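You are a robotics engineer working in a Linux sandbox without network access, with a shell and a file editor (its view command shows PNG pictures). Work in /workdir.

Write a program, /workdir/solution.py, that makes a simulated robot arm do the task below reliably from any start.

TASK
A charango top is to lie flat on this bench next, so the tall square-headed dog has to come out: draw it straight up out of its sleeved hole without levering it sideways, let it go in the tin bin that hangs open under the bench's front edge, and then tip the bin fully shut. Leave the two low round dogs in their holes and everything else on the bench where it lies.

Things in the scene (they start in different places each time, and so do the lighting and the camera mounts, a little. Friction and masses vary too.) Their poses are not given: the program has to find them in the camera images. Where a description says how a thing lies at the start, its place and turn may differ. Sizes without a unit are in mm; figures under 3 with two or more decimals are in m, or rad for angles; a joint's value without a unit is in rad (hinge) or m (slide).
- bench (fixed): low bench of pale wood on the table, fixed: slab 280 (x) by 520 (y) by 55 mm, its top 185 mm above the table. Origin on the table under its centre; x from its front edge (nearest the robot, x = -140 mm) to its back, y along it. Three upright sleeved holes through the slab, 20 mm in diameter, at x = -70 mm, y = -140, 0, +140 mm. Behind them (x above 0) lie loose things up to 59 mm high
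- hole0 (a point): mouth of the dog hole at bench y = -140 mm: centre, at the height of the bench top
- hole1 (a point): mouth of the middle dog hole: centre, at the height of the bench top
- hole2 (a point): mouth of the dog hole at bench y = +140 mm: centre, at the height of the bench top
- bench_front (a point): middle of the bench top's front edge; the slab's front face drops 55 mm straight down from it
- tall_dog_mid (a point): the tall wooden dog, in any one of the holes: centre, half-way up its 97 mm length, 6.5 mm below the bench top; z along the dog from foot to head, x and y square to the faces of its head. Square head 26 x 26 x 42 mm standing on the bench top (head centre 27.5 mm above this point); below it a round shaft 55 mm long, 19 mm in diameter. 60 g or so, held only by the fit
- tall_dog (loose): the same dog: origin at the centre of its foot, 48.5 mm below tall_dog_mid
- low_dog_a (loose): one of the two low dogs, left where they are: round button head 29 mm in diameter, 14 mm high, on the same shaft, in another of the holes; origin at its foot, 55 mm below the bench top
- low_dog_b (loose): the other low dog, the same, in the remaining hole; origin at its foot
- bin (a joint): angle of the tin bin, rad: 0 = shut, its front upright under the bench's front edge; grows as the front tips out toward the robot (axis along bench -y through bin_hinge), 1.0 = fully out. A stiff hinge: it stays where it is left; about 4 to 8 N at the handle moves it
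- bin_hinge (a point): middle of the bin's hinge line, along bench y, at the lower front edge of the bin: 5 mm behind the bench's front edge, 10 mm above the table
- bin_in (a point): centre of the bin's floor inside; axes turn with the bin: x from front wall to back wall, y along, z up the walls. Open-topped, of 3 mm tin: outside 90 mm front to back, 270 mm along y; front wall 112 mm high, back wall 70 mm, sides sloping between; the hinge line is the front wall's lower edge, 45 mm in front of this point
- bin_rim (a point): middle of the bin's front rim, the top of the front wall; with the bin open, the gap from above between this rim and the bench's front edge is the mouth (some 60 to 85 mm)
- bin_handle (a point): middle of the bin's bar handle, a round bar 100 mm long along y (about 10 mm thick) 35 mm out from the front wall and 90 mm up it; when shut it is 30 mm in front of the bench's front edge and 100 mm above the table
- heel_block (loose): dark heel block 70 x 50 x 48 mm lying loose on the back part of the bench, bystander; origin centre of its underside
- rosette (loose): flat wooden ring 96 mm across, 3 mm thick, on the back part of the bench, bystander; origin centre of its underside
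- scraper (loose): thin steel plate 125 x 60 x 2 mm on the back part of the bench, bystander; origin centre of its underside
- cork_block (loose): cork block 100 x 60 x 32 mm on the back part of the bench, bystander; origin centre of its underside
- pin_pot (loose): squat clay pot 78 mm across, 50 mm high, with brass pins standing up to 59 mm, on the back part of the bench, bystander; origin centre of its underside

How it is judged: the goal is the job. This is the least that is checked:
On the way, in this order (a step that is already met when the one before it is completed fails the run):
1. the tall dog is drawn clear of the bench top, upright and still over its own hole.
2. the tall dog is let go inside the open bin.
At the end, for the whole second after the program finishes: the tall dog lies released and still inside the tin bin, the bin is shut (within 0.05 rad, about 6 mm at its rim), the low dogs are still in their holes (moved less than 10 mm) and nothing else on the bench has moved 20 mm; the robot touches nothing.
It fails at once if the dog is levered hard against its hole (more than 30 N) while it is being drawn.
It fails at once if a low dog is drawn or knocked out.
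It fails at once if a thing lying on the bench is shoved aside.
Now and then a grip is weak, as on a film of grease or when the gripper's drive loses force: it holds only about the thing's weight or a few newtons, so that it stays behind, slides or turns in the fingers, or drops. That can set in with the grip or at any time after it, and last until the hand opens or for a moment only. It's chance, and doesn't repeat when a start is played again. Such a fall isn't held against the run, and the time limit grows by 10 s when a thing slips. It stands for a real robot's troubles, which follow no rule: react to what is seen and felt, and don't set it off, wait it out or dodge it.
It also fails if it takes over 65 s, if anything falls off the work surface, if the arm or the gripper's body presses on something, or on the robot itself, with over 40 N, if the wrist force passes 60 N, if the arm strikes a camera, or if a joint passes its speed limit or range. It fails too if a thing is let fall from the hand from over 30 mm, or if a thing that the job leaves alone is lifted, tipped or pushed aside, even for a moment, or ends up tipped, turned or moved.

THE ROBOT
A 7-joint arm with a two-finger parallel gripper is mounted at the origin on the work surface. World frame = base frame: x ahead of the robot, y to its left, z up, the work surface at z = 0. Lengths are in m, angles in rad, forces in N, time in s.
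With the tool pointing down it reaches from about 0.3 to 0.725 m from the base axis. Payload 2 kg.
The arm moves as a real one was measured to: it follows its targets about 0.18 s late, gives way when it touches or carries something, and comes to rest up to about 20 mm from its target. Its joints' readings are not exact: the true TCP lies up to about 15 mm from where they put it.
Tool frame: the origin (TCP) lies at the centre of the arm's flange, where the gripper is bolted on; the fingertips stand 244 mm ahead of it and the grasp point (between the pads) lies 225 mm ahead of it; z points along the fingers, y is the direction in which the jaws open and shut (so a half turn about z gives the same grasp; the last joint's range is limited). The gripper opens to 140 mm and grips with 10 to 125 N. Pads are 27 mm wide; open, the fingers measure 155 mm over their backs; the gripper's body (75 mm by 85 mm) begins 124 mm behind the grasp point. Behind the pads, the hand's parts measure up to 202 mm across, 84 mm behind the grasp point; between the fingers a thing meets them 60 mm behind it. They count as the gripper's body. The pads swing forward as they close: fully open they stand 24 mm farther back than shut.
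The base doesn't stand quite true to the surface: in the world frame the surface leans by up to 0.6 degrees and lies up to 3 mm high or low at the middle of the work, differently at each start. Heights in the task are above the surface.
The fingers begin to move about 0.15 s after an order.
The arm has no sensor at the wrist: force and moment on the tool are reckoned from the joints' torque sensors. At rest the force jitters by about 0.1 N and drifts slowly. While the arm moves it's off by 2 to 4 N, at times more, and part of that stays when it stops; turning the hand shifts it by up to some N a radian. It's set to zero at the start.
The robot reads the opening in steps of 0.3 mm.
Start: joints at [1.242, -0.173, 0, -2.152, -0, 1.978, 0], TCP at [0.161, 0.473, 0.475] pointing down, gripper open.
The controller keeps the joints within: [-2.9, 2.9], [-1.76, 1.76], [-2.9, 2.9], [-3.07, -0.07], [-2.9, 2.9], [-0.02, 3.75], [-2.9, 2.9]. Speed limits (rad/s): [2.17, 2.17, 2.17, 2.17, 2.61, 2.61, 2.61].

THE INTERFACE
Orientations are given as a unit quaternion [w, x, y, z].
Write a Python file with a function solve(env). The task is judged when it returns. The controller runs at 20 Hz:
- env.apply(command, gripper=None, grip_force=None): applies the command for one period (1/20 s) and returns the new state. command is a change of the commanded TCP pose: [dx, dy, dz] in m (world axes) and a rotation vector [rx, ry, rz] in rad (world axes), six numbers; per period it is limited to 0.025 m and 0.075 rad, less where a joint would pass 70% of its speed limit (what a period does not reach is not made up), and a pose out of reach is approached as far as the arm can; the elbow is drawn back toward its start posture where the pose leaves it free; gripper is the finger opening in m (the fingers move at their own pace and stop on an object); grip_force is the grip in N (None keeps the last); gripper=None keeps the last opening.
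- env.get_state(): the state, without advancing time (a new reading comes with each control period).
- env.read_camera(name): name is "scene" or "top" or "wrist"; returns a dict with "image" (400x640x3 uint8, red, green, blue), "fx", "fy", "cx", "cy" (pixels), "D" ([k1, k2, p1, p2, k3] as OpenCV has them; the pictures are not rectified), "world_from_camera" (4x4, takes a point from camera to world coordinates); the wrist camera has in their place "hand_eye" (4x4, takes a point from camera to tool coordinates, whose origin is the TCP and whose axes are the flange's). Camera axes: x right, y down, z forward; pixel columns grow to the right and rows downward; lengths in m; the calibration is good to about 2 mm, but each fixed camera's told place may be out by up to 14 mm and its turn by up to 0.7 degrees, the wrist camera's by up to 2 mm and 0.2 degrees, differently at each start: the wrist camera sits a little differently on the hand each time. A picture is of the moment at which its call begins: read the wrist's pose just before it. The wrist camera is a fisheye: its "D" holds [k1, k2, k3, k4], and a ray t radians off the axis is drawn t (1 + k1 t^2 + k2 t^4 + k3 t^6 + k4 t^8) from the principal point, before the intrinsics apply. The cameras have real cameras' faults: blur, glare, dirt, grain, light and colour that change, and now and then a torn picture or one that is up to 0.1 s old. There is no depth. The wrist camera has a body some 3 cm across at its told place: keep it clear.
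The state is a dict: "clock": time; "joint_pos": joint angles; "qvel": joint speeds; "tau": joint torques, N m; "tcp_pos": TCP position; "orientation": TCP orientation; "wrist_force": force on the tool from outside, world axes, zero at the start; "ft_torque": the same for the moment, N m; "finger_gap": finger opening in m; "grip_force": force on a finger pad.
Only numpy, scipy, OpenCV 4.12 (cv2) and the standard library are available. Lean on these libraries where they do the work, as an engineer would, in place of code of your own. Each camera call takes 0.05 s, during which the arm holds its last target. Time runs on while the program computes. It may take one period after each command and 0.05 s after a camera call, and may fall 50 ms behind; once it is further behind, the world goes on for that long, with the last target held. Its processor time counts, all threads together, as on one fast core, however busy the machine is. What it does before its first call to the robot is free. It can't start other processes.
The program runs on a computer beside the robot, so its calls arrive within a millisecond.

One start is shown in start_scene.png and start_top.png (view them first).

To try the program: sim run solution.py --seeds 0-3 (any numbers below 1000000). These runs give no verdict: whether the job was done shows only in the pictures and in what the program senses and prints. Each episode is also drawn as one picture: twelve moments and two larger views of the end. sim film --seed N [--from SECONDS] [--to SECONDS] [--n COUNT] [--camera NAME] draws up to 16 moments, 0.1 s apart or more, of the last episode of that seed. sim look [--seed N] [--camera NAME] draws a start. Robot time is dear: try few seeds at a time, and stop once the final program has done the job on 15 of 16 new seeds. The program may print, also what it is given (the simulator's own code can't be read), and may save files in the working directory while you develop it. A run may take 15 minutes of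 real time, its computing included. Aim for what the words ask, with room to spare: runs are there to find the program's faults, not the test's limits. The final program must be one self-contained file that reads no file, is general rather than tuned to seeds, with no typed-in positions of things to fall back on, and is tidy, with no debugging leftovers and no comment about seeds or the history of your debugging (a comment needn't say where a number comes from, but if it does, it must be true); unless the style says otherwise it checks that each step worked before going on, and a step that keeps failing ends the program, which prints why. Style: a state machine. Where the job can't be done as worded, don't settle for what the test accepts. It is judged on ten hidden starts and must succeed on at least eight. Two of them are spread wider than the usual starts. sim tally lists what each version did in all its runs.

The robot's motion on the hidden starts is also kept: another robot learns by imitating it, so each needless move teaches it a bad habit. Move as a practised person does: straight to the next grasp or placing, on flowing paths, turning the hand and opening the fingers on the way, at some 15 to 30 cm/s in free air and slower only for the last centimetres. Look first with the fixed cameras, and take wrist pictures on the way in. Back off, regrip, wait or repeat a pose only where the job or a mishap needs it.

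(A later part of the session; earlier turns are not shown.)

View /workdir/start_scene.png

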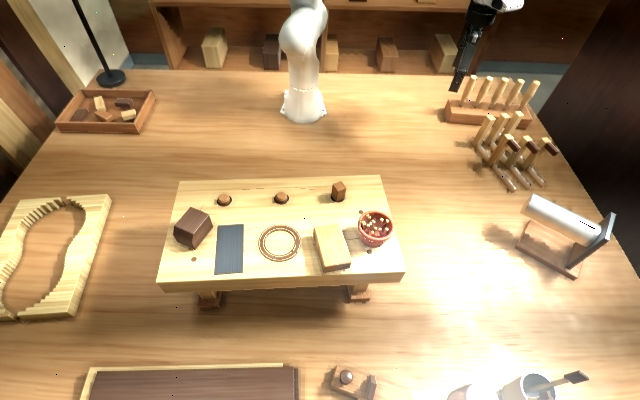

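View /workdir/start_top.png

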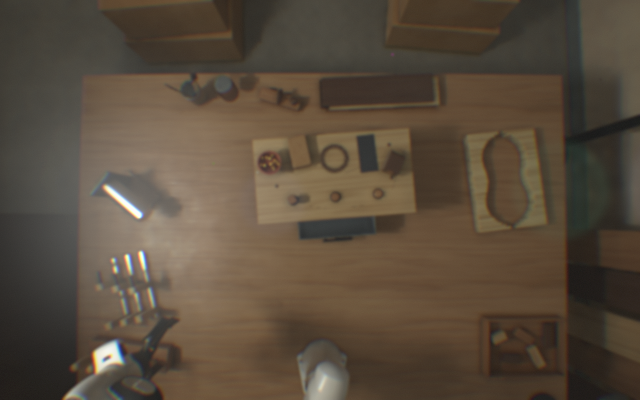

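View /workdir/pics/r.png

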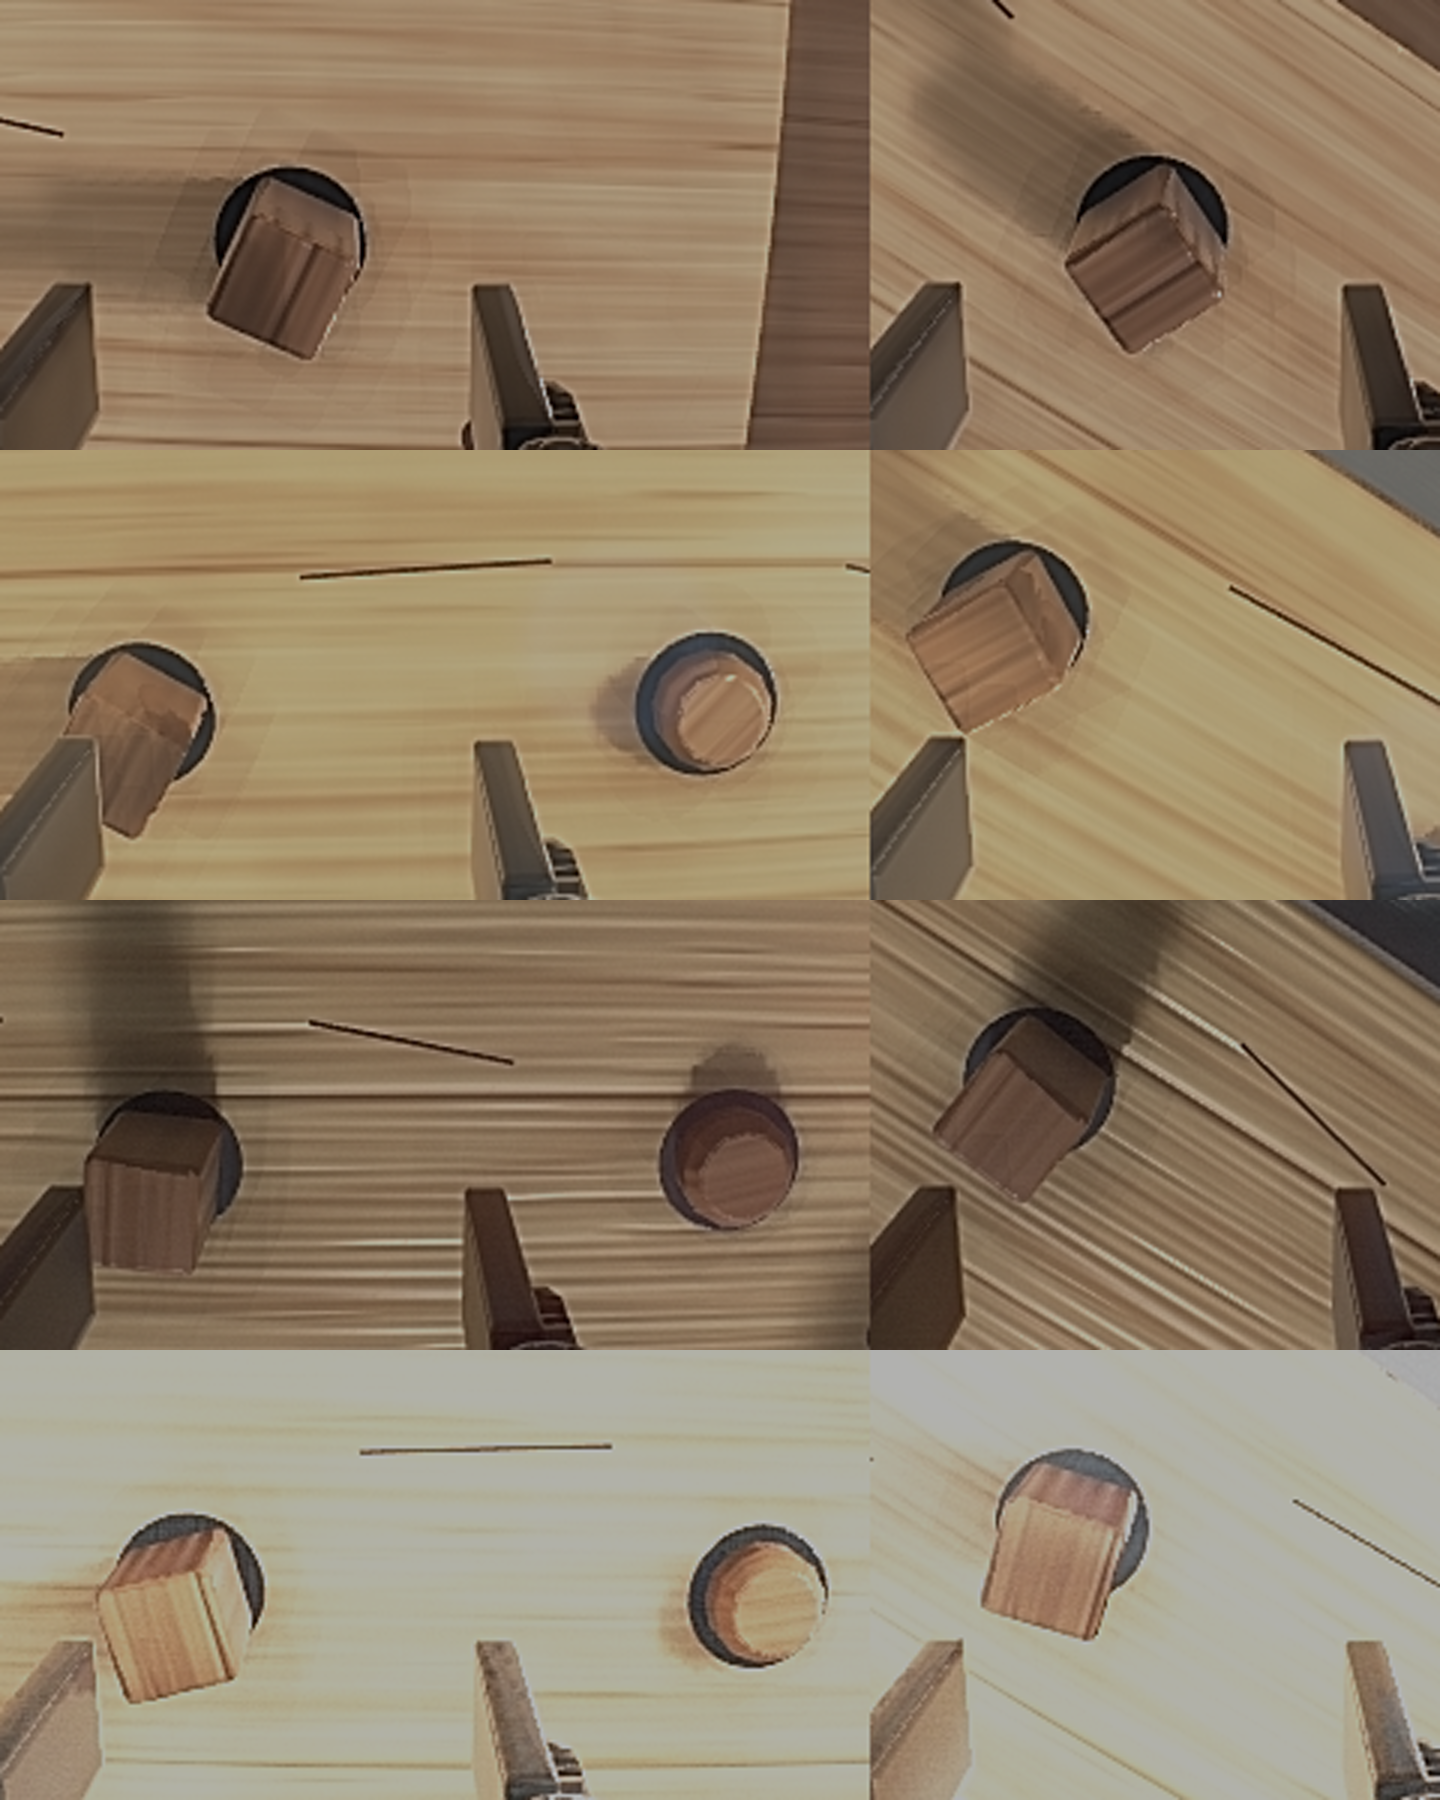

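```bash
cd /workdir; cat > vis.py <<'E'
"""Draw the tall bench dog, lay it in the tilting bin and tip the bin shut."""
from collections import deque
from itertools import product

import cv2
import numpy as np
from scipy.ndimage import gaussian_filter1d
from scipy.optimize import least_squares
from scipy.spatial.transform import Rotation as Rot

# The bench, in its own frame (m).
TOP, SLAB, HALF_X, HALF_Y = 0.185, 0.055, 0.140, 0.260
HOLES = np.array([[-0.070, y, TOP] for y in (-0.140, 0.0, 0.140)])
SLEEVE_R = 0.018
# The tall dog.
HEAD_W, HEAD_H, SHAFT_L, SHAFT_R = 0.026, 0.042, 0.055, 0.0095
# The bin.
HINGE = np.array([-0.135, 0.0, 0.010])
BIN_HALF, BIN_DEPTH, FRONT_WALL, BACK_WALL, TIN = 0.135, 0.090, 0.112, 0.070, 0.003
HANDLE_OUT, HANDLE_UP, HANDLE_HALF, HANDLE_R = 0.035, 0.090, 0.050, 0.005
# The hand, in the tool frame.
GRASP_Z, TIP_Z, PAD_HALF = 0.225, 0.244, 0.0135

X, Y, Z = np.eye(3)


def turn_z(angle):
    c, s = np.cos(angle), np.sin(angle)
    return np.array([[c, -s, 0.0], [s, c, 0.0], [0.0, 0.0, 1.0]])


def to_world(bench, points):
    """Bench coordinates to world; bench is (x, y, z, yaw)."""
    return np.asarray(points) @ turn_z(bench[3]).T + bench[:3]


def to_bench(bench, points):
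    return (np.asarray(points) - bench[:3]) @ turn_z(bench[3])


def from_bin(angle, points):
    """Bin coordinates (origin on the hinge, z up the front wall) to the bench's."""
    c, s = np.cos(angle), np.sin(angle)
    return np.asarray(points) @ np.array([[c, 0.0, s], [0.0, 1.0, 0.0], [-s, 0.0, c]]) + HINGE


def box(xs, ys, zs):
    return np.array(list(product(xs, ys, zs)))


def tool_pose(state):
    return state["tcp_pos"], Rot.from_quat(np.roll(state["orientation"], -1))


# ---------------------------------------------------------------- vision

class View:
    """One picture with its camera model; the hand's own image is masked out."""

    def __init__(self, shot, state):
        self.focal = np.array([shot["fx"], shot["fy"]])
        self.centre = np.array([shot["cx"], shot["cy"]])
        self.distortion = shot["D"]
        self.fisheye = "hand_eye" in shot
        self.image = np.log(cv2.GaussianBlur(shot["image"].astype(np.float32), (0, 0), 0.8) + 20)
        self.clear = np.zeros(self.image.shape[:2], np.uint8)
        self.clear[4:-4, 4:-4] = 1
        if not self.fisheye:
            self.axes, self.eye = shot["world_from_camera"][:3, :3], shot["world_from_camera"][:3, 3]
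            return
        tcp, rot = tool_pose(state)
        self.axes = rot.as_matrix() @ shot["hand_eye"][:3, :3]
        self.eye = tcp + rot.apply(shot["hand_eye"][:3, 3])
        half = state["finger_gap"] / 2
        pad = box((-0.017, 0.017), (half - 0.003, half + 0.013), (TIP_Z + 0.002, 0.170))
        links = np.vstack([box((-0.020, 0.020), (half - 0.003, half + 0.045), (0.180,)),
                           box((-0.022, 0.022), (0.0, half + 0.065), (0.110,))])
        for part, side in product((pad, links), (1, -1)):
            self.hide(tcp + rot.apply(part * [1, side, 1]))

    def hide(self, corners):
        cv2.fillConvexPoly(self.clear, cv2.convexHull(self.project(corners).astype(np.int32)), 0)

    def project(self, points):
        local = (points - self.eye) @ self.axes
        xy = local[..., :2] / np.maximum(local[..., 2:], 1e-3)
        r2 = xy[..., :1] ** 2 + xy[..., 1:] ** 2 + 1e-12
        k1, k2 = self.distortion[:2]
        if self.fisheye:
            t = np.arctan(np.sqrt(r2))
            scale = t * (1 + k1 * t ** 2 + k2 * t ** 4) / np.sqrt(r2)
        else:
            scale = 1 + k1 * r2 + k2 * r2 ** 2
        return xy * scale * self.focal + self.centre

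    def sample(self, pixels):
        """Log colour at a 2-D array of pixels, and whether each can be seen."""
        pixels = pixels.astype(np.float32)
        return (cv2.remap(self.image, pixels, None, cv2.INTER_LINEAR, borderMode=cv2.BORDER_REPLICATE),
                cv2.remap(self.clear, pixels, None, cv2.INTER_NEAREST) > 0)

    def normals(self, points, tangents):
        """Pixels of edge points and the unit normals there; outward for an edge run anticlockwise."""
        pixels = self.project(points)
        along = self.project(points + 1e-3 * tangents) - pixels
        along /= np.linalg.norm(along, axis=-1, keepdims=True) + 1e-9
        return pixels, along[..., ::-1] * [-1, 1]

    def contrast(self, points, tangents, reach=1.5):
        """Inside minus outside colour across edges, zero where they are hidden."""
        pixels, normals = self.normals(points, tangents)
        inner, seen_in = self.sample(pixels - reach * normals)
        outer, seen_out = self.sample(pixels + reach * normals)
        seen = seen_in & seen_out
        return (inner - outer) * seen[..., None], seen


def segment(a, b, count):
    a, b = np.asarray(a, float), np.asarray(b, float)
    points = a + (np.arange(count)[:, None] + 0.5) / count * (b - a)
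    return points, np.tile((b - a) / np.linalg.norm(b - a), (count, 1))


def join(parts):
    return tuple(np.vstack(column) for column in zip(*parts))


def bench_edges(eye):
    """Edges with the pale bench top on their inner side: front, ends and the sleeves' near arcs."""
    parts = [segment((-HALF_X, HALF_Y, TOP), (-HALF_X, -HALF_Y, TOP), 52),
             segment((-HALF_X, -HALF_Y, TOP), (0.02, -HALF_Y, TOP), 16),
             segment((0.02, HALF_Y, TOP), (-HALF_X, HALF_Y, TOP), 16)]
    angles = np.linspace(0, 2 * np.pi, 36, endpoint=False)
    out = np.c_[np.cos(angles), np.sin(angles), 0 * angles]
    for hole in HOLES:
        near = out[out @ (eye - hole) > -0.03 * (eye[2] - TOP)]
        parts.append((hole + SLEEVE_R * near, np.cross(near, Z)))
    return join(parts)


def locate_bench(view):
    """Search a plan view at the bench's height for a pale rectangle of its size."""
    cell = 0.005
    xs, ys = np.arange(0.25, 1.05, cell), np.arange(-0.65, 0.65, cell)
    grid = np.stack(np.broadcast_arrays(xs[:, None], ys[None, :], TOP), -1)
    plan = cv2.GaussianBlur(view.sample(view.project(grid))[0][..., :2].mean(-1), (0, 0), 1)
    rows, cols = plan.shape
    a, b = round(HALF_X / cell), round(HALF_Y / cell)
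    found = []
    for degrees in np.arange(-44.0, 45.0, 2.0):
        warp = cv2.getRotationMatrix2D((cols / 2, rows / 2), degrees, 1)
        turned = cv2.warpAffine(plan, warp, (cols, rows), flags=cv2.INTER_LINEAR | cv2.WARP_INVERSE_MAP,
                                borderMode=cv2.BORDER_REPLICATE)
        long_sides = cv2.blur(np.clip(cv2.Sobel(turned, -1, 0, 1), -0.3, 0.3), (2 * b + 1, 1))
        ends = cv2.blur(np.clip(cv2.Sobel(turned, -1, 1, 0), -0.3, 0.3), (1, 2 * a + 1))
        fit = long_sides[:-2 * a, b:-b] - long_sides[2 * a:, b:-b] + ends[a:-a, :-2 * b] - ends[a:-a, 2 * b:]
        _, score, _, (col, row) = cv2.minMaxLoc(fit)
        col, row = warp @ [col + b, row + a, 1]
        found.append((score / 1.2, xs[0] + row * cell, ys[0] + col * cell, 0.0, np.radians(degrees)))
    best = max(found)
    return np.array(best[1:]), best[0]


def fit_bench(view, guess, search, height_sd=0.01):
    """Fit the bench's edges within `search` m of a guess. Returns the pose and the share that matched."""
    points, tangents = bench_edges(to_bench(guess, view.eye))
    steps = np.linspace(-search, search, 2 * round(search / 0.003) + 1)
    shifts = box(steps, steps, (0.0,))
    step, _ = view.contrast(to_world(guess, points[::2]) + shifts[:, None],
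                            tangents[::2] @ turn_z(guess[3]).T, reach=3)
    pose = guess + np.r_[shifts[np.clip(step[..., :2].mean(-1), -0.3, 0.3).sum(1).argmax()], 0.0]
    prior_sd = np.array([0.02, 0.02, height_sd, 0.04])
    for reach in (8, 4, 3):
        pixels, normals = view.normals(to_world(pose, points), tangents @ turn_z(pose[3]).T)
        offsets = np.arange(-reach - 2, reach + 2.1, 0.5)
        colour, seen = view.sample(pixels[:, None] + offsets[:, None] * normals[:, None])
        fall = -gaussian_filter1d(colour[..., :2].mean(-1), 1.5, axis=1, order=1)[:, 4:-4]
        peak = fall.argmax(1)
        seen = seen.all(1)
        use = seen & (fall.max(1) > 0.008) & (peak > 0) & (peak < fall.shape[1] - 1)
        if use.sum() < 25:
            return guess, 0.0
        edge = (pixels + offsets[4 + peak][:, None] * normals)[use]

        def misfit(p):
            off = ((view.project(to_world(p, points[use])) - edge) * normals[use]).sum(1)
            return np.r_[off, (p - guess) / prior_sd]

        result = least_squares(misfit, pose, loss="cauchy", f_scale=reach / 4, x_scale=prior_sd, max_nfev=6)
        pose = result.x
    return pose, (np.abs(result.fun[:-4]) < 1.2).sum() / max(seen.sum(), 70)


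def head_standing_out(view, bench):
    """For each hole, how much darker than the bench it is where a tall head's top would show."""
    top = box((-0.006, 0.0, 0.006), (-0.006, 0.0, 0.006), (HEAD_H,))
    beside = np.vstack([top + 0.035 * Y, top - 0.035 * Y, top - 0.030 * X])
    head, around = (view.sample(view.project(to_world(bench, HOLES[:, None] + spots)))[0].mean(-1)
                    for spots in (top, beside))
    return np.percentile(around, 70, axis=1) - np.median(head, axis=1)


def head_edges(eye):
    """The edges of an upright head, origin under its centre, that can be seen from `eye`."""
    corners = HEAD_W / 2 * np.array([[1, -1, 0], [1, 1, 0], [-1, 1, 0], [-1, -1, 0]])
    lit = [eye @ side > HEAD_W / 2 for side in (X, Y, -X, -Y)]
    parts = []
    for k in range(4):
        a, b = corners[k], corners[(k + 1) % 4]
        parts.append(segment(a + HEAD_H * Z, b + HEAD_H * Z, 8))
        if lit[k]:
            parts.append(segment(a, b, 8))
        if lit[k] != lit[k - 1]:
            parts.append(segment(a, a + HEAD_H * Z, 4))
    return join(parts)


def fit_head(view, base):
    """Yaw (modulo a quarter turn) of the square head standing near `base`, and the match in 0..1."""
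    steps = (-0.0012, 0.0, 0.0012)
    places = base + box(steps, steps, (0.0,))
    yaws = np.radians(np.arange(0, 90, 3))
    scores = []
    for yaw in yaws:
        turn = turn_z(yaw)
        points, tangents = head_edges((view.eye - base) @ turn)
        step, seen = view.contrast(places[:, None] + points @ turn.T, tangents @ turn.T)
        scores.append((np.tanh(np.linalg.norm(step, axis=-1) / 0.4).sum(1) / np.maximum(seen.sum(1), 30)).max())
    scores = gaussian_filter1d(scores, 0.8, mode="wrap")
    return yaws[scores.argmax()], scores.max() - np.median(scores)


def fit_bin(view, bench):
    """The bin's angle from its rim, its walls' edges and its dark handle, and the match in 0..1."""
    angles = np.arange(-0.06, 1.1, 0.01)
    rim = [(0.0, side * BIN_HALF, FRONT_WALL) for side in (1, -1)]
    back = [(BIN_DEPTH, side * BIN_HALF, BACK_WALL) for side in (1, -1)]
    walls = join([segment(*rim, 30), segment(rim[0], back[0], 8), segment(rim[1], back[1], 8)])
    bar = segment((-HANDLE_OUT, HANDLE_HALF, HANDLE_UP), (-HANDLE_OUT, -HANDLE_HALF, HANDLE_UP), 12)
    eye = to_bench(bench, view.eye)

    def swept(points, tangents):
        local = np.array([from_bin(a, points) for a in angles])
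        along = np.array([from_bin(a, tangents) - HINGE for a in angles]) @ turn_z(bench[3]).T
        under_slab = np.zeros(local.shape[:2], bool)
        for height in (TOP, TOP - SLAB):
            crossing = local[..., 0] + (eye[0] - local[..., 0]) * (height - local[..., 2]) / (eye[2] - local[..., 2])
            under_slab |= crossing > -HALF_X - 0.003
        return to_world(bench, local), along, ~under_slab

    points, tangents, open_to_view = swept(*walls)
    step, _ = view.contrast(points, tangents)
    tint = np.abs(step[..., 0] - step[..., 2])
    wall_score = (np.tanh(tint / 0.15 + np.abs(step[..., 1]) / 0.6) * open_to_view).mean(1)
    points, tangents, open_to_view = swept(*bar)
    pixels, normals = view.normals(points, tangents)
    width = 1.7 * HANDLE_R * view.focal[0] / np.linalg.norm(points - view.eye, axis=-1, keepdims=True)
    (middle, seen), (front, _), (behind, _) = (view.sample(pixels + k * width * normals) for k in (0, 1, -1))
    dark = np.minimum(front, behind)[..., 0] - middle[..., 0]
    bar_score = (np.tanh(np.maximum(dark, 0) / 0.3) * seen * open_to_view).mean(1)
    scores = gaussian_filter1d(0.6 * wall_score + 0.4 * bar_score, 1.0)
    return angles[scores.argmax()], scores.max()
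E
cat > a3.py <<'E'
from vis import *
import pickle,glob,time
np.set_printoptions(precision=4,suppress=True,linewidth=200)
for k in range(8):
    d=pickle.load(open('d/s_%d.pkl'%k,'rb'))
    for n in('top','scene'):
        t=time.time();v=View(d[n],d['s']); b,sc=locate_bench(v); b2,q=fit_bench(v,b,.009,.002)
        print(k,n,b,'%.2f'%sc,b2,'%.2f'%q,head_standing_out(v,b2) if n=='scene' else np.array(fit_bin(v,b2)),'%.3f'%(time.time()-t))
for f in sorted(glob.glob('d/e_*')):
    d=pickle.load(open(f,'rb')); v=View(d['top'],None); b0,_=locate_bench(v); b0,_=fit_bench(v,b0,.009,.002); print(f,b0,fit_bin(v,b0))
    for i,(s,sh) in enumerate(d['fr']):
        if i<5: continue
        t=time.time(); v=View(sh,s); b,q=fit_bench(v,b0,.033); t1=time.time()
        H=[fit_head(v,to_world(b,h)) for h in HOLES]; t2=time.time(); bn=fit_bin(v,b)
        print(i,b,'%.2f'%q,' '.join('%3.0f/%.2f'%(np.degrees(a),c) for a,c in H),'bin %.2f/%.2f'%bn,'t %.3f %.3f %.3f'%(t1-t,(t2-t1)/3,time.time()-t2))
E
OMP_NUM_THREADS=1 python3 a3.py
```

```text
0 top [ 0.7258 -0.0224  0.      0.0349] 0.99 [ 0.7142 -0.0187  0.02    0.0243] 0.99 [0.74   0.6103] 0.046
0 scene [ 0.7203 -0.0076  0.      0.0349] 1.00 [ 0.7181 -0.0082 -0.0053  0.0281] 1.00 [0.0086 0.0132 0.3982] 0.033
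1 top [ 0.7093  0.0624  0.     -0.1396] 1.00 [ 0.7039  0.0605  0.0196 -0.153 ] 1.00 [0.84   0.6165] 0.036
1 scene [ 0.6838  0.0609  0.     -0.1396] 0.73 [ 0.6925  0.0595  0.0171 -0.1398] 0.99 [0.169  0.0099 0.0106] 0.033
2 top [ 0.6848 -0.0037  0.     -0.1047] 0.95 [ 0.6777 -0.0044  0.0214 -0.1273] 1.00 [0.72   0.6313] 0.036
2 scene [ 0.6704  0.0029  0.     -0.1047] 0.99 [ 0.6644  0.0042 -0.0061 -0.1064] 1.00 [0.1832 0.0087 0.0154] 0.032
3 top [0.6471 0.0452 0.     0.1745] 0.96 [0.6434 0.0442 0.0039 0.1334] 1.00 [0.76  0.576] 0.038
3 scene [0.6762 0.0289 0.     0.1396] 0.85 [ 0.6614  0.0267 -0.0062  0.1407] 0.98 [0.0768 0.3841 0.0152] 0.032
4 top [ 0.6663 -0.0275  0.     -0.1396] 1.00 [ 0.663  -0.0288  0.     -0.1382] 1.00 [0.77   0.6138] 0.038
4 scene [ 0.6607 -0.0318  0.     -0.1396] 0.84 [ 0.668  -0.0306  0.0141 -0.1246] 0.97 [0.0031 0.1821 0.0029] 0.032
5 top [ 0.6637  0.1243  0.     -0.0698] 0.91 [ 0.6611  0.1246  0.0032 -0.0766] 1.00 [0.74   0.7073] 0.038
5 scene [ 0.669   0.129   0.     -0.0698] 0.88 [ 0.6659  0.121   0.0048 -0.0548] 0.99 [0.3552 0.0216 0.0167] 0.032
6 top [ 0.6498 -0.1501  0.     -0.0349] 1.00 [ 0.6437 -0.1499  0.0168 -0.034 ] 0.98 [0.69   0.7477] 0.036
6 scene [ 0.6548 -0.1503  0.     -0.0349] 0.97 [ 0.655  -0.1454  0.0055 -0.026 ] 1.00 [0.3067 0.0332 0.0295] 0.031
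7 top [ 0.699   0.1269  0.     -0.0698] 1.00 [ 0.6933  0.1246  0.0157 -0.0798] 1.00 [0.84   0.5507] 0.065
7 scene [ 0.695   0.1422  0.     -0.0698] 0.96 [ 0.6936  0.135   0.0069 -0.0786] 0.99 [0.0093 0.0194 0.2775] 0.054
d/e_179051.pkl [ 0.7143 -0.0187  0.0196  0.0243] (np.float64(0.7400000000000002), np.float32(0.6223352))
5 [ 0.7143 -0.0187  0.0196  0.0243] 0.00   0/0.00   0/0.00   0/0.00 bin 0.80/0.46 t 0.012 0.009 0.004
6 [ 0.7159 -0.0187  0.0092  0.0299] 0.63   0/0.00   6/0.01   0/0.00 bin 0.78/0.55 t 0.016 0.009 0.004
7 [ 0.7167 -0.0221  0.0066  0.0223] 0.77   0/0.00  54/0.07  69/0.05 bin 0.79/0.83 t 0.018 0.009 0.004
8 [ 0.7167 -0.0242  0.0057  0.0182] 0.92  75/0.01  36/0.02  72/0.13 bin 0.81/0.88 t 0.021 0.010 0.004
9 [ 0.7166 -0.0242  0.0061  0.0164] 0.87  39/0.02  21/0.02  72/0.11 bin 0.82/0.87 t 0.019 0.009 0.004
10 [ 0.7166 -0.0245  0.0056  0.0165] 0.88  36/0.04  12/0.03  66/0.13 bin 0.83/0.87 t 0.019 0.009 0.004
11 [ 0.7166 -0.0245  0.0056  0.0162] 0.89  39/0.05  18/0.03  66/0.15 bin 0.83/0.87 t 0.024 0.012 0.006
12 [ 0.7167 -0.0243  0.0057  0.0163] 0.89  78/0.01   9/0.03  75/0.13 bin 0.83/0.87 t 0.025 0.012 0.006
13 [ 0.7167 -0.0242  0.0063  0.0165] 0.88   9/0.02  21/0.02  72/0.13 bin 0.82/0.88 t 0.023 0.012 0.006
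14 [ 0.7166 -0.0244  0.0053  0.0166] 0.90  33/0.01   9/0.03  72/0.14 bin 0.83/0.86 t 0.024 0.012 0.006
15 [ 0.7171 -0.0233  0.0024  0.0179] 0.88   0/0.00  18/0.03  66/0.16 bin 0.85/0.79 t 0.024 0.013 0.006
16 [ 0.7169 -0.0414  0.0203  0.0178] 0.53   0/0.00  12/0.03  36/0.05 bin 0.74/0.57 t 0.026 0.013 0.006
17 [ 0.7169 -0.0407  0.0208  0.0178] 0.53   0/0.00   9/0.04  27/0.05 bin 0.74/0.56 t 0.026 0.012 0.006
18 [ 0.717  -0.038   0.0322  0.0207] 0.54   0/0.00   6/0.03  30/0.07 bin 0.72/0.33 t 0.026 0.012 0.006
19 [ 0.7171 -0.0133  0.0172  0.0168] 0.55  84/0.03  51/0.07  57/0.03 bin 0.76/0.10 t 0.026 0.012 0.006
20 [ 0.7169 -0.0135  0.0174  0.0147] 0.53  87/0.05  57/0.08  60/0.02 bin 0.76/0.10 t 0.024 0.012 0.006
21 [ 0.7157 -0.0336  0.0161  0.0134] 0.48  12/0.04  33/0.06  21/0.04 bin 0.76/0.13 t 0.025 0.011 0.004
22 [ 0.7109 -0.0165  0.008   0.0262] 0.80  36/0.02  42/0.04   0/0.00 bin 0.80/0.56 t 0.021 0.009 0.004
23 [ 0.7095 -0.0147  0.0085  0.0294] 0.81  66/0.02   0/0.00   0/0.00 bin 0.77/0.57 t 0.019 0.009 0.004
24 [ 0.701  -0.0374  0.0199  0.031 ] 0.73  81/0.08   0/0.00   0/0.00 bin 0.74/0.34 t 0.018 0.009 0.004
25 [ 0.7143 -0.0187  0.0196  0.0243] 0.00   0/0.00   0/0.00   0/0.00 bin 0.91/0.36 t 0.011 0.010 0.004
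26 [ 0.7143 -0.0187  0.0196  0.0243] 0.00   0/0.00   0/0.00   0/0.00 bin 0.95/0.24 t 0.010 0.010 0.006
27 [ 0.7143 -0.0187  0.0196  0.0243] 0.00   0/0.00   0/0.00   0/0.00 bin 0.92/0.16 t 0.015 0.015 0.006
28 [ 0.7143 -0.0187  0.0196  0.0243] 0.00   0/0.00   0/0.00   0/0.00 bin 0.75/0.01 t 0.014 0.015 0.006
29 [ 0.7143 -0.0187  0.0196  0.0243] 0.00   0/0.00   0/0.00   0/0.00 bin 0.91/0.03 t 0.015 0.015 0.006
d/e_197286.pkl [ 0.6777 -0.0045  0.0209 -0.1277] (np.float64(0.7200000000000002), np.float32(0.6464842))
5 [ 0.6777 -0.0045  0.0209 -0.1277] 0.00   0/0.00   0/0.00   0/0.00 bin 0.90/0.38 t 0.010 0.009 0.004
6 [ 0.6777 -0.0045  0.0209 -0.1277] 0.00   0/0.00   0/0.00   0/0.00 bin 0.90/0.43 t 0.010 0.009 0.005
7 [ 0.6622 -0.0281  0.0165 -0.1245] 0.66   6/0.04   9/0.03   0/0.00 bin 0.62/0.42 t 0.018 0.009 0.004
8 [ 0.6686 -0.021  -0.0034 -0.1292] 0.93  60/0.13   9/0.06  66/0.01 bin 0.81/0.82 t 0.020 0.010 0.004
9 [ 0.6653 -0.0329  0.0149 -0.1312] 0.44  21/0.04   6/0.02  51/0.03 bin 0.77/0.71 t 0.018 0.010 0.005
10 [ 0.6651 -0.0339  0.0171 -0.1314] 0.48   6/0.03  81/0.02  51/0.03 bin 0.77/0.70 t 0.020 0.009 0.004
11 [ 0.6654 -0.0331  0.0155 -0.1314] 0.48   9/0.03  51/0.01  51/0.03 bin 0.77/0.69 t 0.017 0.009 0.004
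12 [ 0.6653 -0.033   0.0176 -0.1312] 0.44  12/0.02  87/0.02  51/0.04 bin 0.77/0.71 t 0.018 0.009 0.004
13 [ 0.665  -0.0342  0.0186 -0.1315] 0.45   9/0.02  27/0.01  48/0.04 bin 0.76/0.70 t 0.017 0.008 0.004
14 [ 0.665  -0.034   0.0174 -0.1317] 0.47  36/0.04  33/0.01  51/0.03 bin 0.77/0.69 t 0.018 0.009 0.004
15 [ 0.6657 -0.0319  0.0136 -0.1293] 0.49  30/0.03  30/0.02  54/0.03 bin 0.77/0.66 t 0.018 0.008 0.004
16 [ 0.6657 -0.0313  0.0118 -0.129 ] 0.45  18/0.04   3/0.04  54/0.02 bin 0.77/0.65 t 0.018 0.009 0.004
17 [ 0.6655 -0.0327  0.0146 -0.1291] 0.45  24/0.04   6/0.04  54/0.03 bin 0.76/0.65 t 0.020 0.009 0.004
18 [ 0.6655 -0.0313  0.0113 -0.1263] 0.47  15/0.03   3/0.07  54/0.02 bin 0.78/0.64 t 0.019 0.010 0.004
19 [ 0.6683 -0.0104  0.0182 -0.1295] 0.68  18/0.07   0/0.00  66/0.01 bin 0.76/0.59 t 0.021 0.010 0.004
20 [ 0.6681 -0.0101  0.0192 -0.1294] 0.68  24/0.05   0/0.00   0/0.00 bin 0.75/0.59 t 0.016 0.010 0.004
21 [ 0.6655 -0.0303  0.0052 -0.1301] 0.55  87/0.03  21/0.12  66/0.02 bin 0.79/0.69 t 0.031 0.010 0.004
22 [ 0.651  -0.0379  0.0236 -0.1243] 0.82  12/0.03   0/0.01   0/0.00 bin 0.71/0.30 t 0.019 0.009 0.004
23 [ 0.65   -0.0356  0.0215 -0.123 ] 0.86   0/0.00  57/0.01   0/0.00 bin 0.70/0.30 t 0.022 0.011 0.006
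24 [ 0.6573  0.0049  0.0164 -0.1221] 0.50   0/0.00   0/0.00  48/0.02 bin 0.72/0.34 t 0.022 0.012 0.006
25 [ 0.6777 -0.0045  0.0209 -0.1277] 0.00   0/0.00   0/0.00   0/0.00 bin 0.96/0.06 t 0.013 0.013 0.006
26 [ 0.6777 -0.0045  0.0209 -0.1277] 0.00   0/0.00   0/0.00   0/0.00 bin 1.10/0.04 t 0.013 0.012 0.006
27 [ 0.6777 -0.0045  0.0209 -0.1277] 0.00   0/0.00   0/0.00   0/0.00 bin 1.10/0.04 t 0.013 0.012 0.006
28 [ 0.6777 -0.0045  0.0209 -0.1277] 0.00   0/0.00   0/0.00   0/0.00 bin -0.06/0.00 t 0.012 0.012 0.006
29 [ 0.6777 -0.0045  0.0209 -0.1277] 0.00   0/0.00   0/0.00   0/0.00 bin -0.06/0.00 t 0.013 0.012 0.006
d/e_249385.pkl [0.6434 0.0443 0.0047 0.1334] (np.float64(0.7600000000000002), np.float32(0.5774321))
5 [0.6434 0.0443 0.0047 0.1334] 0.00   0/0.00  48/0.03   0/0.00 bin 0.64/0.34 t 0.015 0.012 0.006
6 [ 0.664   0.0168 -0.0072  0.1394] 0.63  48/0.01  21/0.11  84/0.07 bin 0.81/0.59 t 0.025 0.009 0.004
7 [0.6592 0.0118 0.0018 0.1315] 0.90  57/0.02  54/0.09   9/0.06 bin 0.78/0.74 t 0.030 0.012 0.007
8 [0.6585 0.0104 0.0003 0.1283] 0.75  21/0.03   0/0.14  48/0.06 bin 0.81/0.77 t 0.022 0.009 0.004
9 [ 0.6581  0.0103 -0.0006  0.1278] 0.73  42/0.02  87/0.12  54/0.06 bin 0.83/0.75 t 0.022 0.010 0.004
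10 [ 0.658   0.0101 -0.0007  0.1279] 0.71  42/0.02  87/0.13  54/0.04 bin 0.85/0.63 t 0.024 0.011 0.004
11 [ 0.658   0.01   -0.0006  0.1275] 0.71  27/0.02  87/0.13  54/0.04 bin 0.84/0.63 t 0.022 0.008 0.004
12 [ 0.658   0.0101 -0.0007  0.1277] 0.71  27/0.02  87/0.14  54/0.04 bin 0.84/0.64 t 0.020 0.009 0.004
13 [ 0.6581  0.0101 -0.0007  0.1277] 0.72  27/0.02  87/0.14  54/0.05 bin 0.84/0.66 t 0.025 0.010 0.004
14 [ 0.658   0.0101 -0.0007  0.1278] 0.72  48/0.02  87/0.14  54/0.04 bin 0.84/0.71 t 0.020 0.009 0.005
15 [ 0.6578  0.0132 -0.0038  0.1292] 0.74  51/0.03   0/0.11  60/0.04 bin 0.98/0.59 t 0.021 0.009 0.005
16 [ 0.6579  0.0134 -0.004   0.13  ] 0.78  42/0.03   3/0.12  60/0.03 bin 0.98/0.60 t 0.021 0.010 0.004
17 [ 0.6579  0.0134 -0.0041  0.1299] 0.75  39/0.03   0/0.11  63/0.03 bin 0.99/0.59 t 0.021 0.010 0.004
18 [ 0.6583  0.0117 -0.0008  0.1322] 0.74   9/0.01   0/0.14  21/0.03 bin 0.84/0.64 t 0.019 0.010 0.005
19 [ 0.6589  0.0126 -0.0006  0.1305] 0.79  27/0.02   0/0.18   0/0.00 bin 0.96/0.59 t 0.023 0.011 0.007
20 [0.6584 0.0132 0.0008 0.1285] 0.82  42/0.02   0/0.24   0/0.00 bin 0.94/0.61 t 0.028 0.013 0.004
21 [ 0.6578  0.0115 -0.0009  0.1255] 0.81  33/0.03   0/0.12  27/0.05 bin 0.81/0.64 t 0.019 0.009 0.004
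22 [0.6569 0.0144 0.0009 0.1394] 0.95  54/0.11   6/0.04   0/0.00 bin 0.79/0.58 t 0.017 0.008 0.004
23 [0.6552 0.0131 0.0028 0.1416] 0.77   0/0.00   3/0.02   0/0.00 bin 0.77/0.52 t 0.017 0.008 0.004
24 [0.6562 0.0156 0.001  0.1439] 0.74   0/0.00   0/0.00   0/0.00 bin 0.78/0.50 t 0.015 0.008 0.004
25 [0.6434 0.0443 0.0047 0.1334] 0.00   0/0.00   0/0.00   0/0.00 bin 0.95/0.12 t 0.011 0.009 0.005
26 [0.6434 0.0443 0.0047 0.1334] 0.00   0/0.00   0/0.00   0/0.00 bin 1.05/0.11 t 0.011 0.010 0.004
27 [0.6434 0.0443 0.0047 0.1334] 0.00   0/0.00   0/0.00   0/0.00 bin 1.07/0.10 t 0.012 0.010 0.005
28 [0.6434 0.0443 0.0047 0.1334] 0.00   0/0.00   0/0.00   0/0.00 bin 1.07/0.02 t 0.011 0.010 0.004
29 [0.6434 0.0443 0.0047 0.1334] 0.00   0/0.00   0/0.00   0/0.00 bin 0.75/0.01 t 0.012 0.009 0.004
d/e_264541.pkl [ 0.704   0.0604  0.0194 -0.1533] (np.float64(0.8400000000000001), np.float32(0.6171037))
5 [ 0.704   0.0604  0.0194 -0.1533] 0.00   0/0.00   0/0.00   0/0.00 bin 0.94/0.47 t 0.010 0.010 0.005
6 [ 0.704   0.0604  0.0194 -0.1533] 0.00   0/0.00  57/0.00   0/0.00 bin 0.93/0.49 t 0.010 0.009 0.004
7 [ 0.6829  0.0576  0.0196 -0.1439] 0.41   3/0.00   0/0.00   9/0.00 bin 0.51/0.37 t 0.016 0.008 0.004
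8 [ 0.6888  0.0348  0.0213 -0.1512] 0.48  75/0.03  15/0.09  78/0.02 bin 0.64/0.46 t 0.019 0.008 0.004
9 [ 0.6951  0.0395  0.0107 -0.146 ] 0.43   9/0.05  36/0.04  51/0.03 bin 0.86/0.75 t 0.018 0.010 0.005
10 [ 0.694   0.036   0.0149 -0.1505] 0.39  21/0.04  24/0.09  54/0.02 bin 0.83/0.75 t 0.020 0.009 0.004
11 [ 0.6942  0.0361  0.0147 -0.1499] 0.41  24/0.04  27/0.08  54/0.02 bin 0.84/0.75 t 0.017 0.010 0.005
12 [ 0.6943  0.0359  0.015  -0.1495] 0.40  24/0.03  27/0.08  54/0.02 bin 0.84/0.72 t 0.021 0.010 0.005
13 [ 0.6942  0.0352  0.016  -0.1497] 0.39  18/0.04  24/0.08  54/0.02 bin 0.84/0.72 t 0.022 0.010 0.005
14 [ 0.6943  0.0363  0.0143 -0.1507] 0.45  21/0.06  27/0.08  54/0.02 bin 0.86/0.67 t 0.022 0.011 0.004
15 [ 0.6951  0.0388  0.0113 -0.1463] 0.45  12/0.05  33/0.07   0/0.04 bin 0.84/0.43 t 0.017 0.008 0.004
16 [ 0.6954  0.0385  0.0113 -0.1455] 0.39  24/0.05  33/0.07  51/0.02 bin 0.85/0.43 t 0.017 0.008 0.004
17 [ 0.6952  0.0383  0.0114 -0.1458] 0.44  24/0.07  33/0.08  51/0.01 bin 0.84/0.41 t 0.017 0.008 0.004
18 [ 0.6945  0.0366  0.0142 -0.144 ] 0.42  27/0.05  30/0.10  81/0.02 bin 0.84/0.43 t 0.017 0.008 0.004
19 [ 0.6972  0.0479  0.0058 -0.1498] 0.72   9/0.20   0/0.00   0/0.00 bin 0.87/0.48 t 0.017 0.008 0.004
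20 [ 0.6971  0.048   0.0057 -0.1493] 0.67   9/0.19   0/0.00   0/0.00 bin 0.87/0.48 t 0.017 0.008 0.004
21 [ 0.69    0.0236  0.0191 -0.1496] 0.41  84/0.02  81/0.04  42/0.06 bin 0.72/0.42 t 0.016 0.009 0.004
22 [ 0.6895  0.0645  0.0197 -0.1396] 0.47   0/0.00   0/0.00  87/0.03 bin 0.80/0.34 t 0.016 0.008 0.004
23 [ 0.6866  0.0397  0.0149 -0.1374] 0.59   0/0.00   0/0.00  69/0.02 bin 0.78/0.38 t 0.016 0.009 0.005
24 [ 0.6867  0.0417  0.0141 -0.1341] 0.36   0/0.00   0/0.00  63/0.06 bin 0.80/0.44 t 0.020 0.009 0.004
25 [ 0.704   0.0604  0.0194 -0.1533] 0.00   0/0.00   0/0.00   0/0.00 bin 0.99/0.09 t 0.009 0.009 0.005
26 [ 0.704   0.0604  0.0194 -0.1533] 0.00   0/0.00   0/0.00   0/0.00 bin 1.00/0.06 t 0.011 0.011 0.005
27 [ 0.704   0.0604  0.0194 -0.1533] 0.00   0/0.00   0/0.00   0/0.00 bin 1.00/0.04 t 0.011 0.010 0.004
28 [ 0.704   0.0604  0.0194 -0.1533] 0.00   0/0.00   0/0.00   0/0.00 bin 0.93/0.01 t 0.010 0.009 0.004
29 [ 0.704   0.0604  0.0194 -0.1533] 0.00   0/0.00   0/0.00   0/0.00 bin 0.98/0.00 t 0.011 0.011 0.005
```

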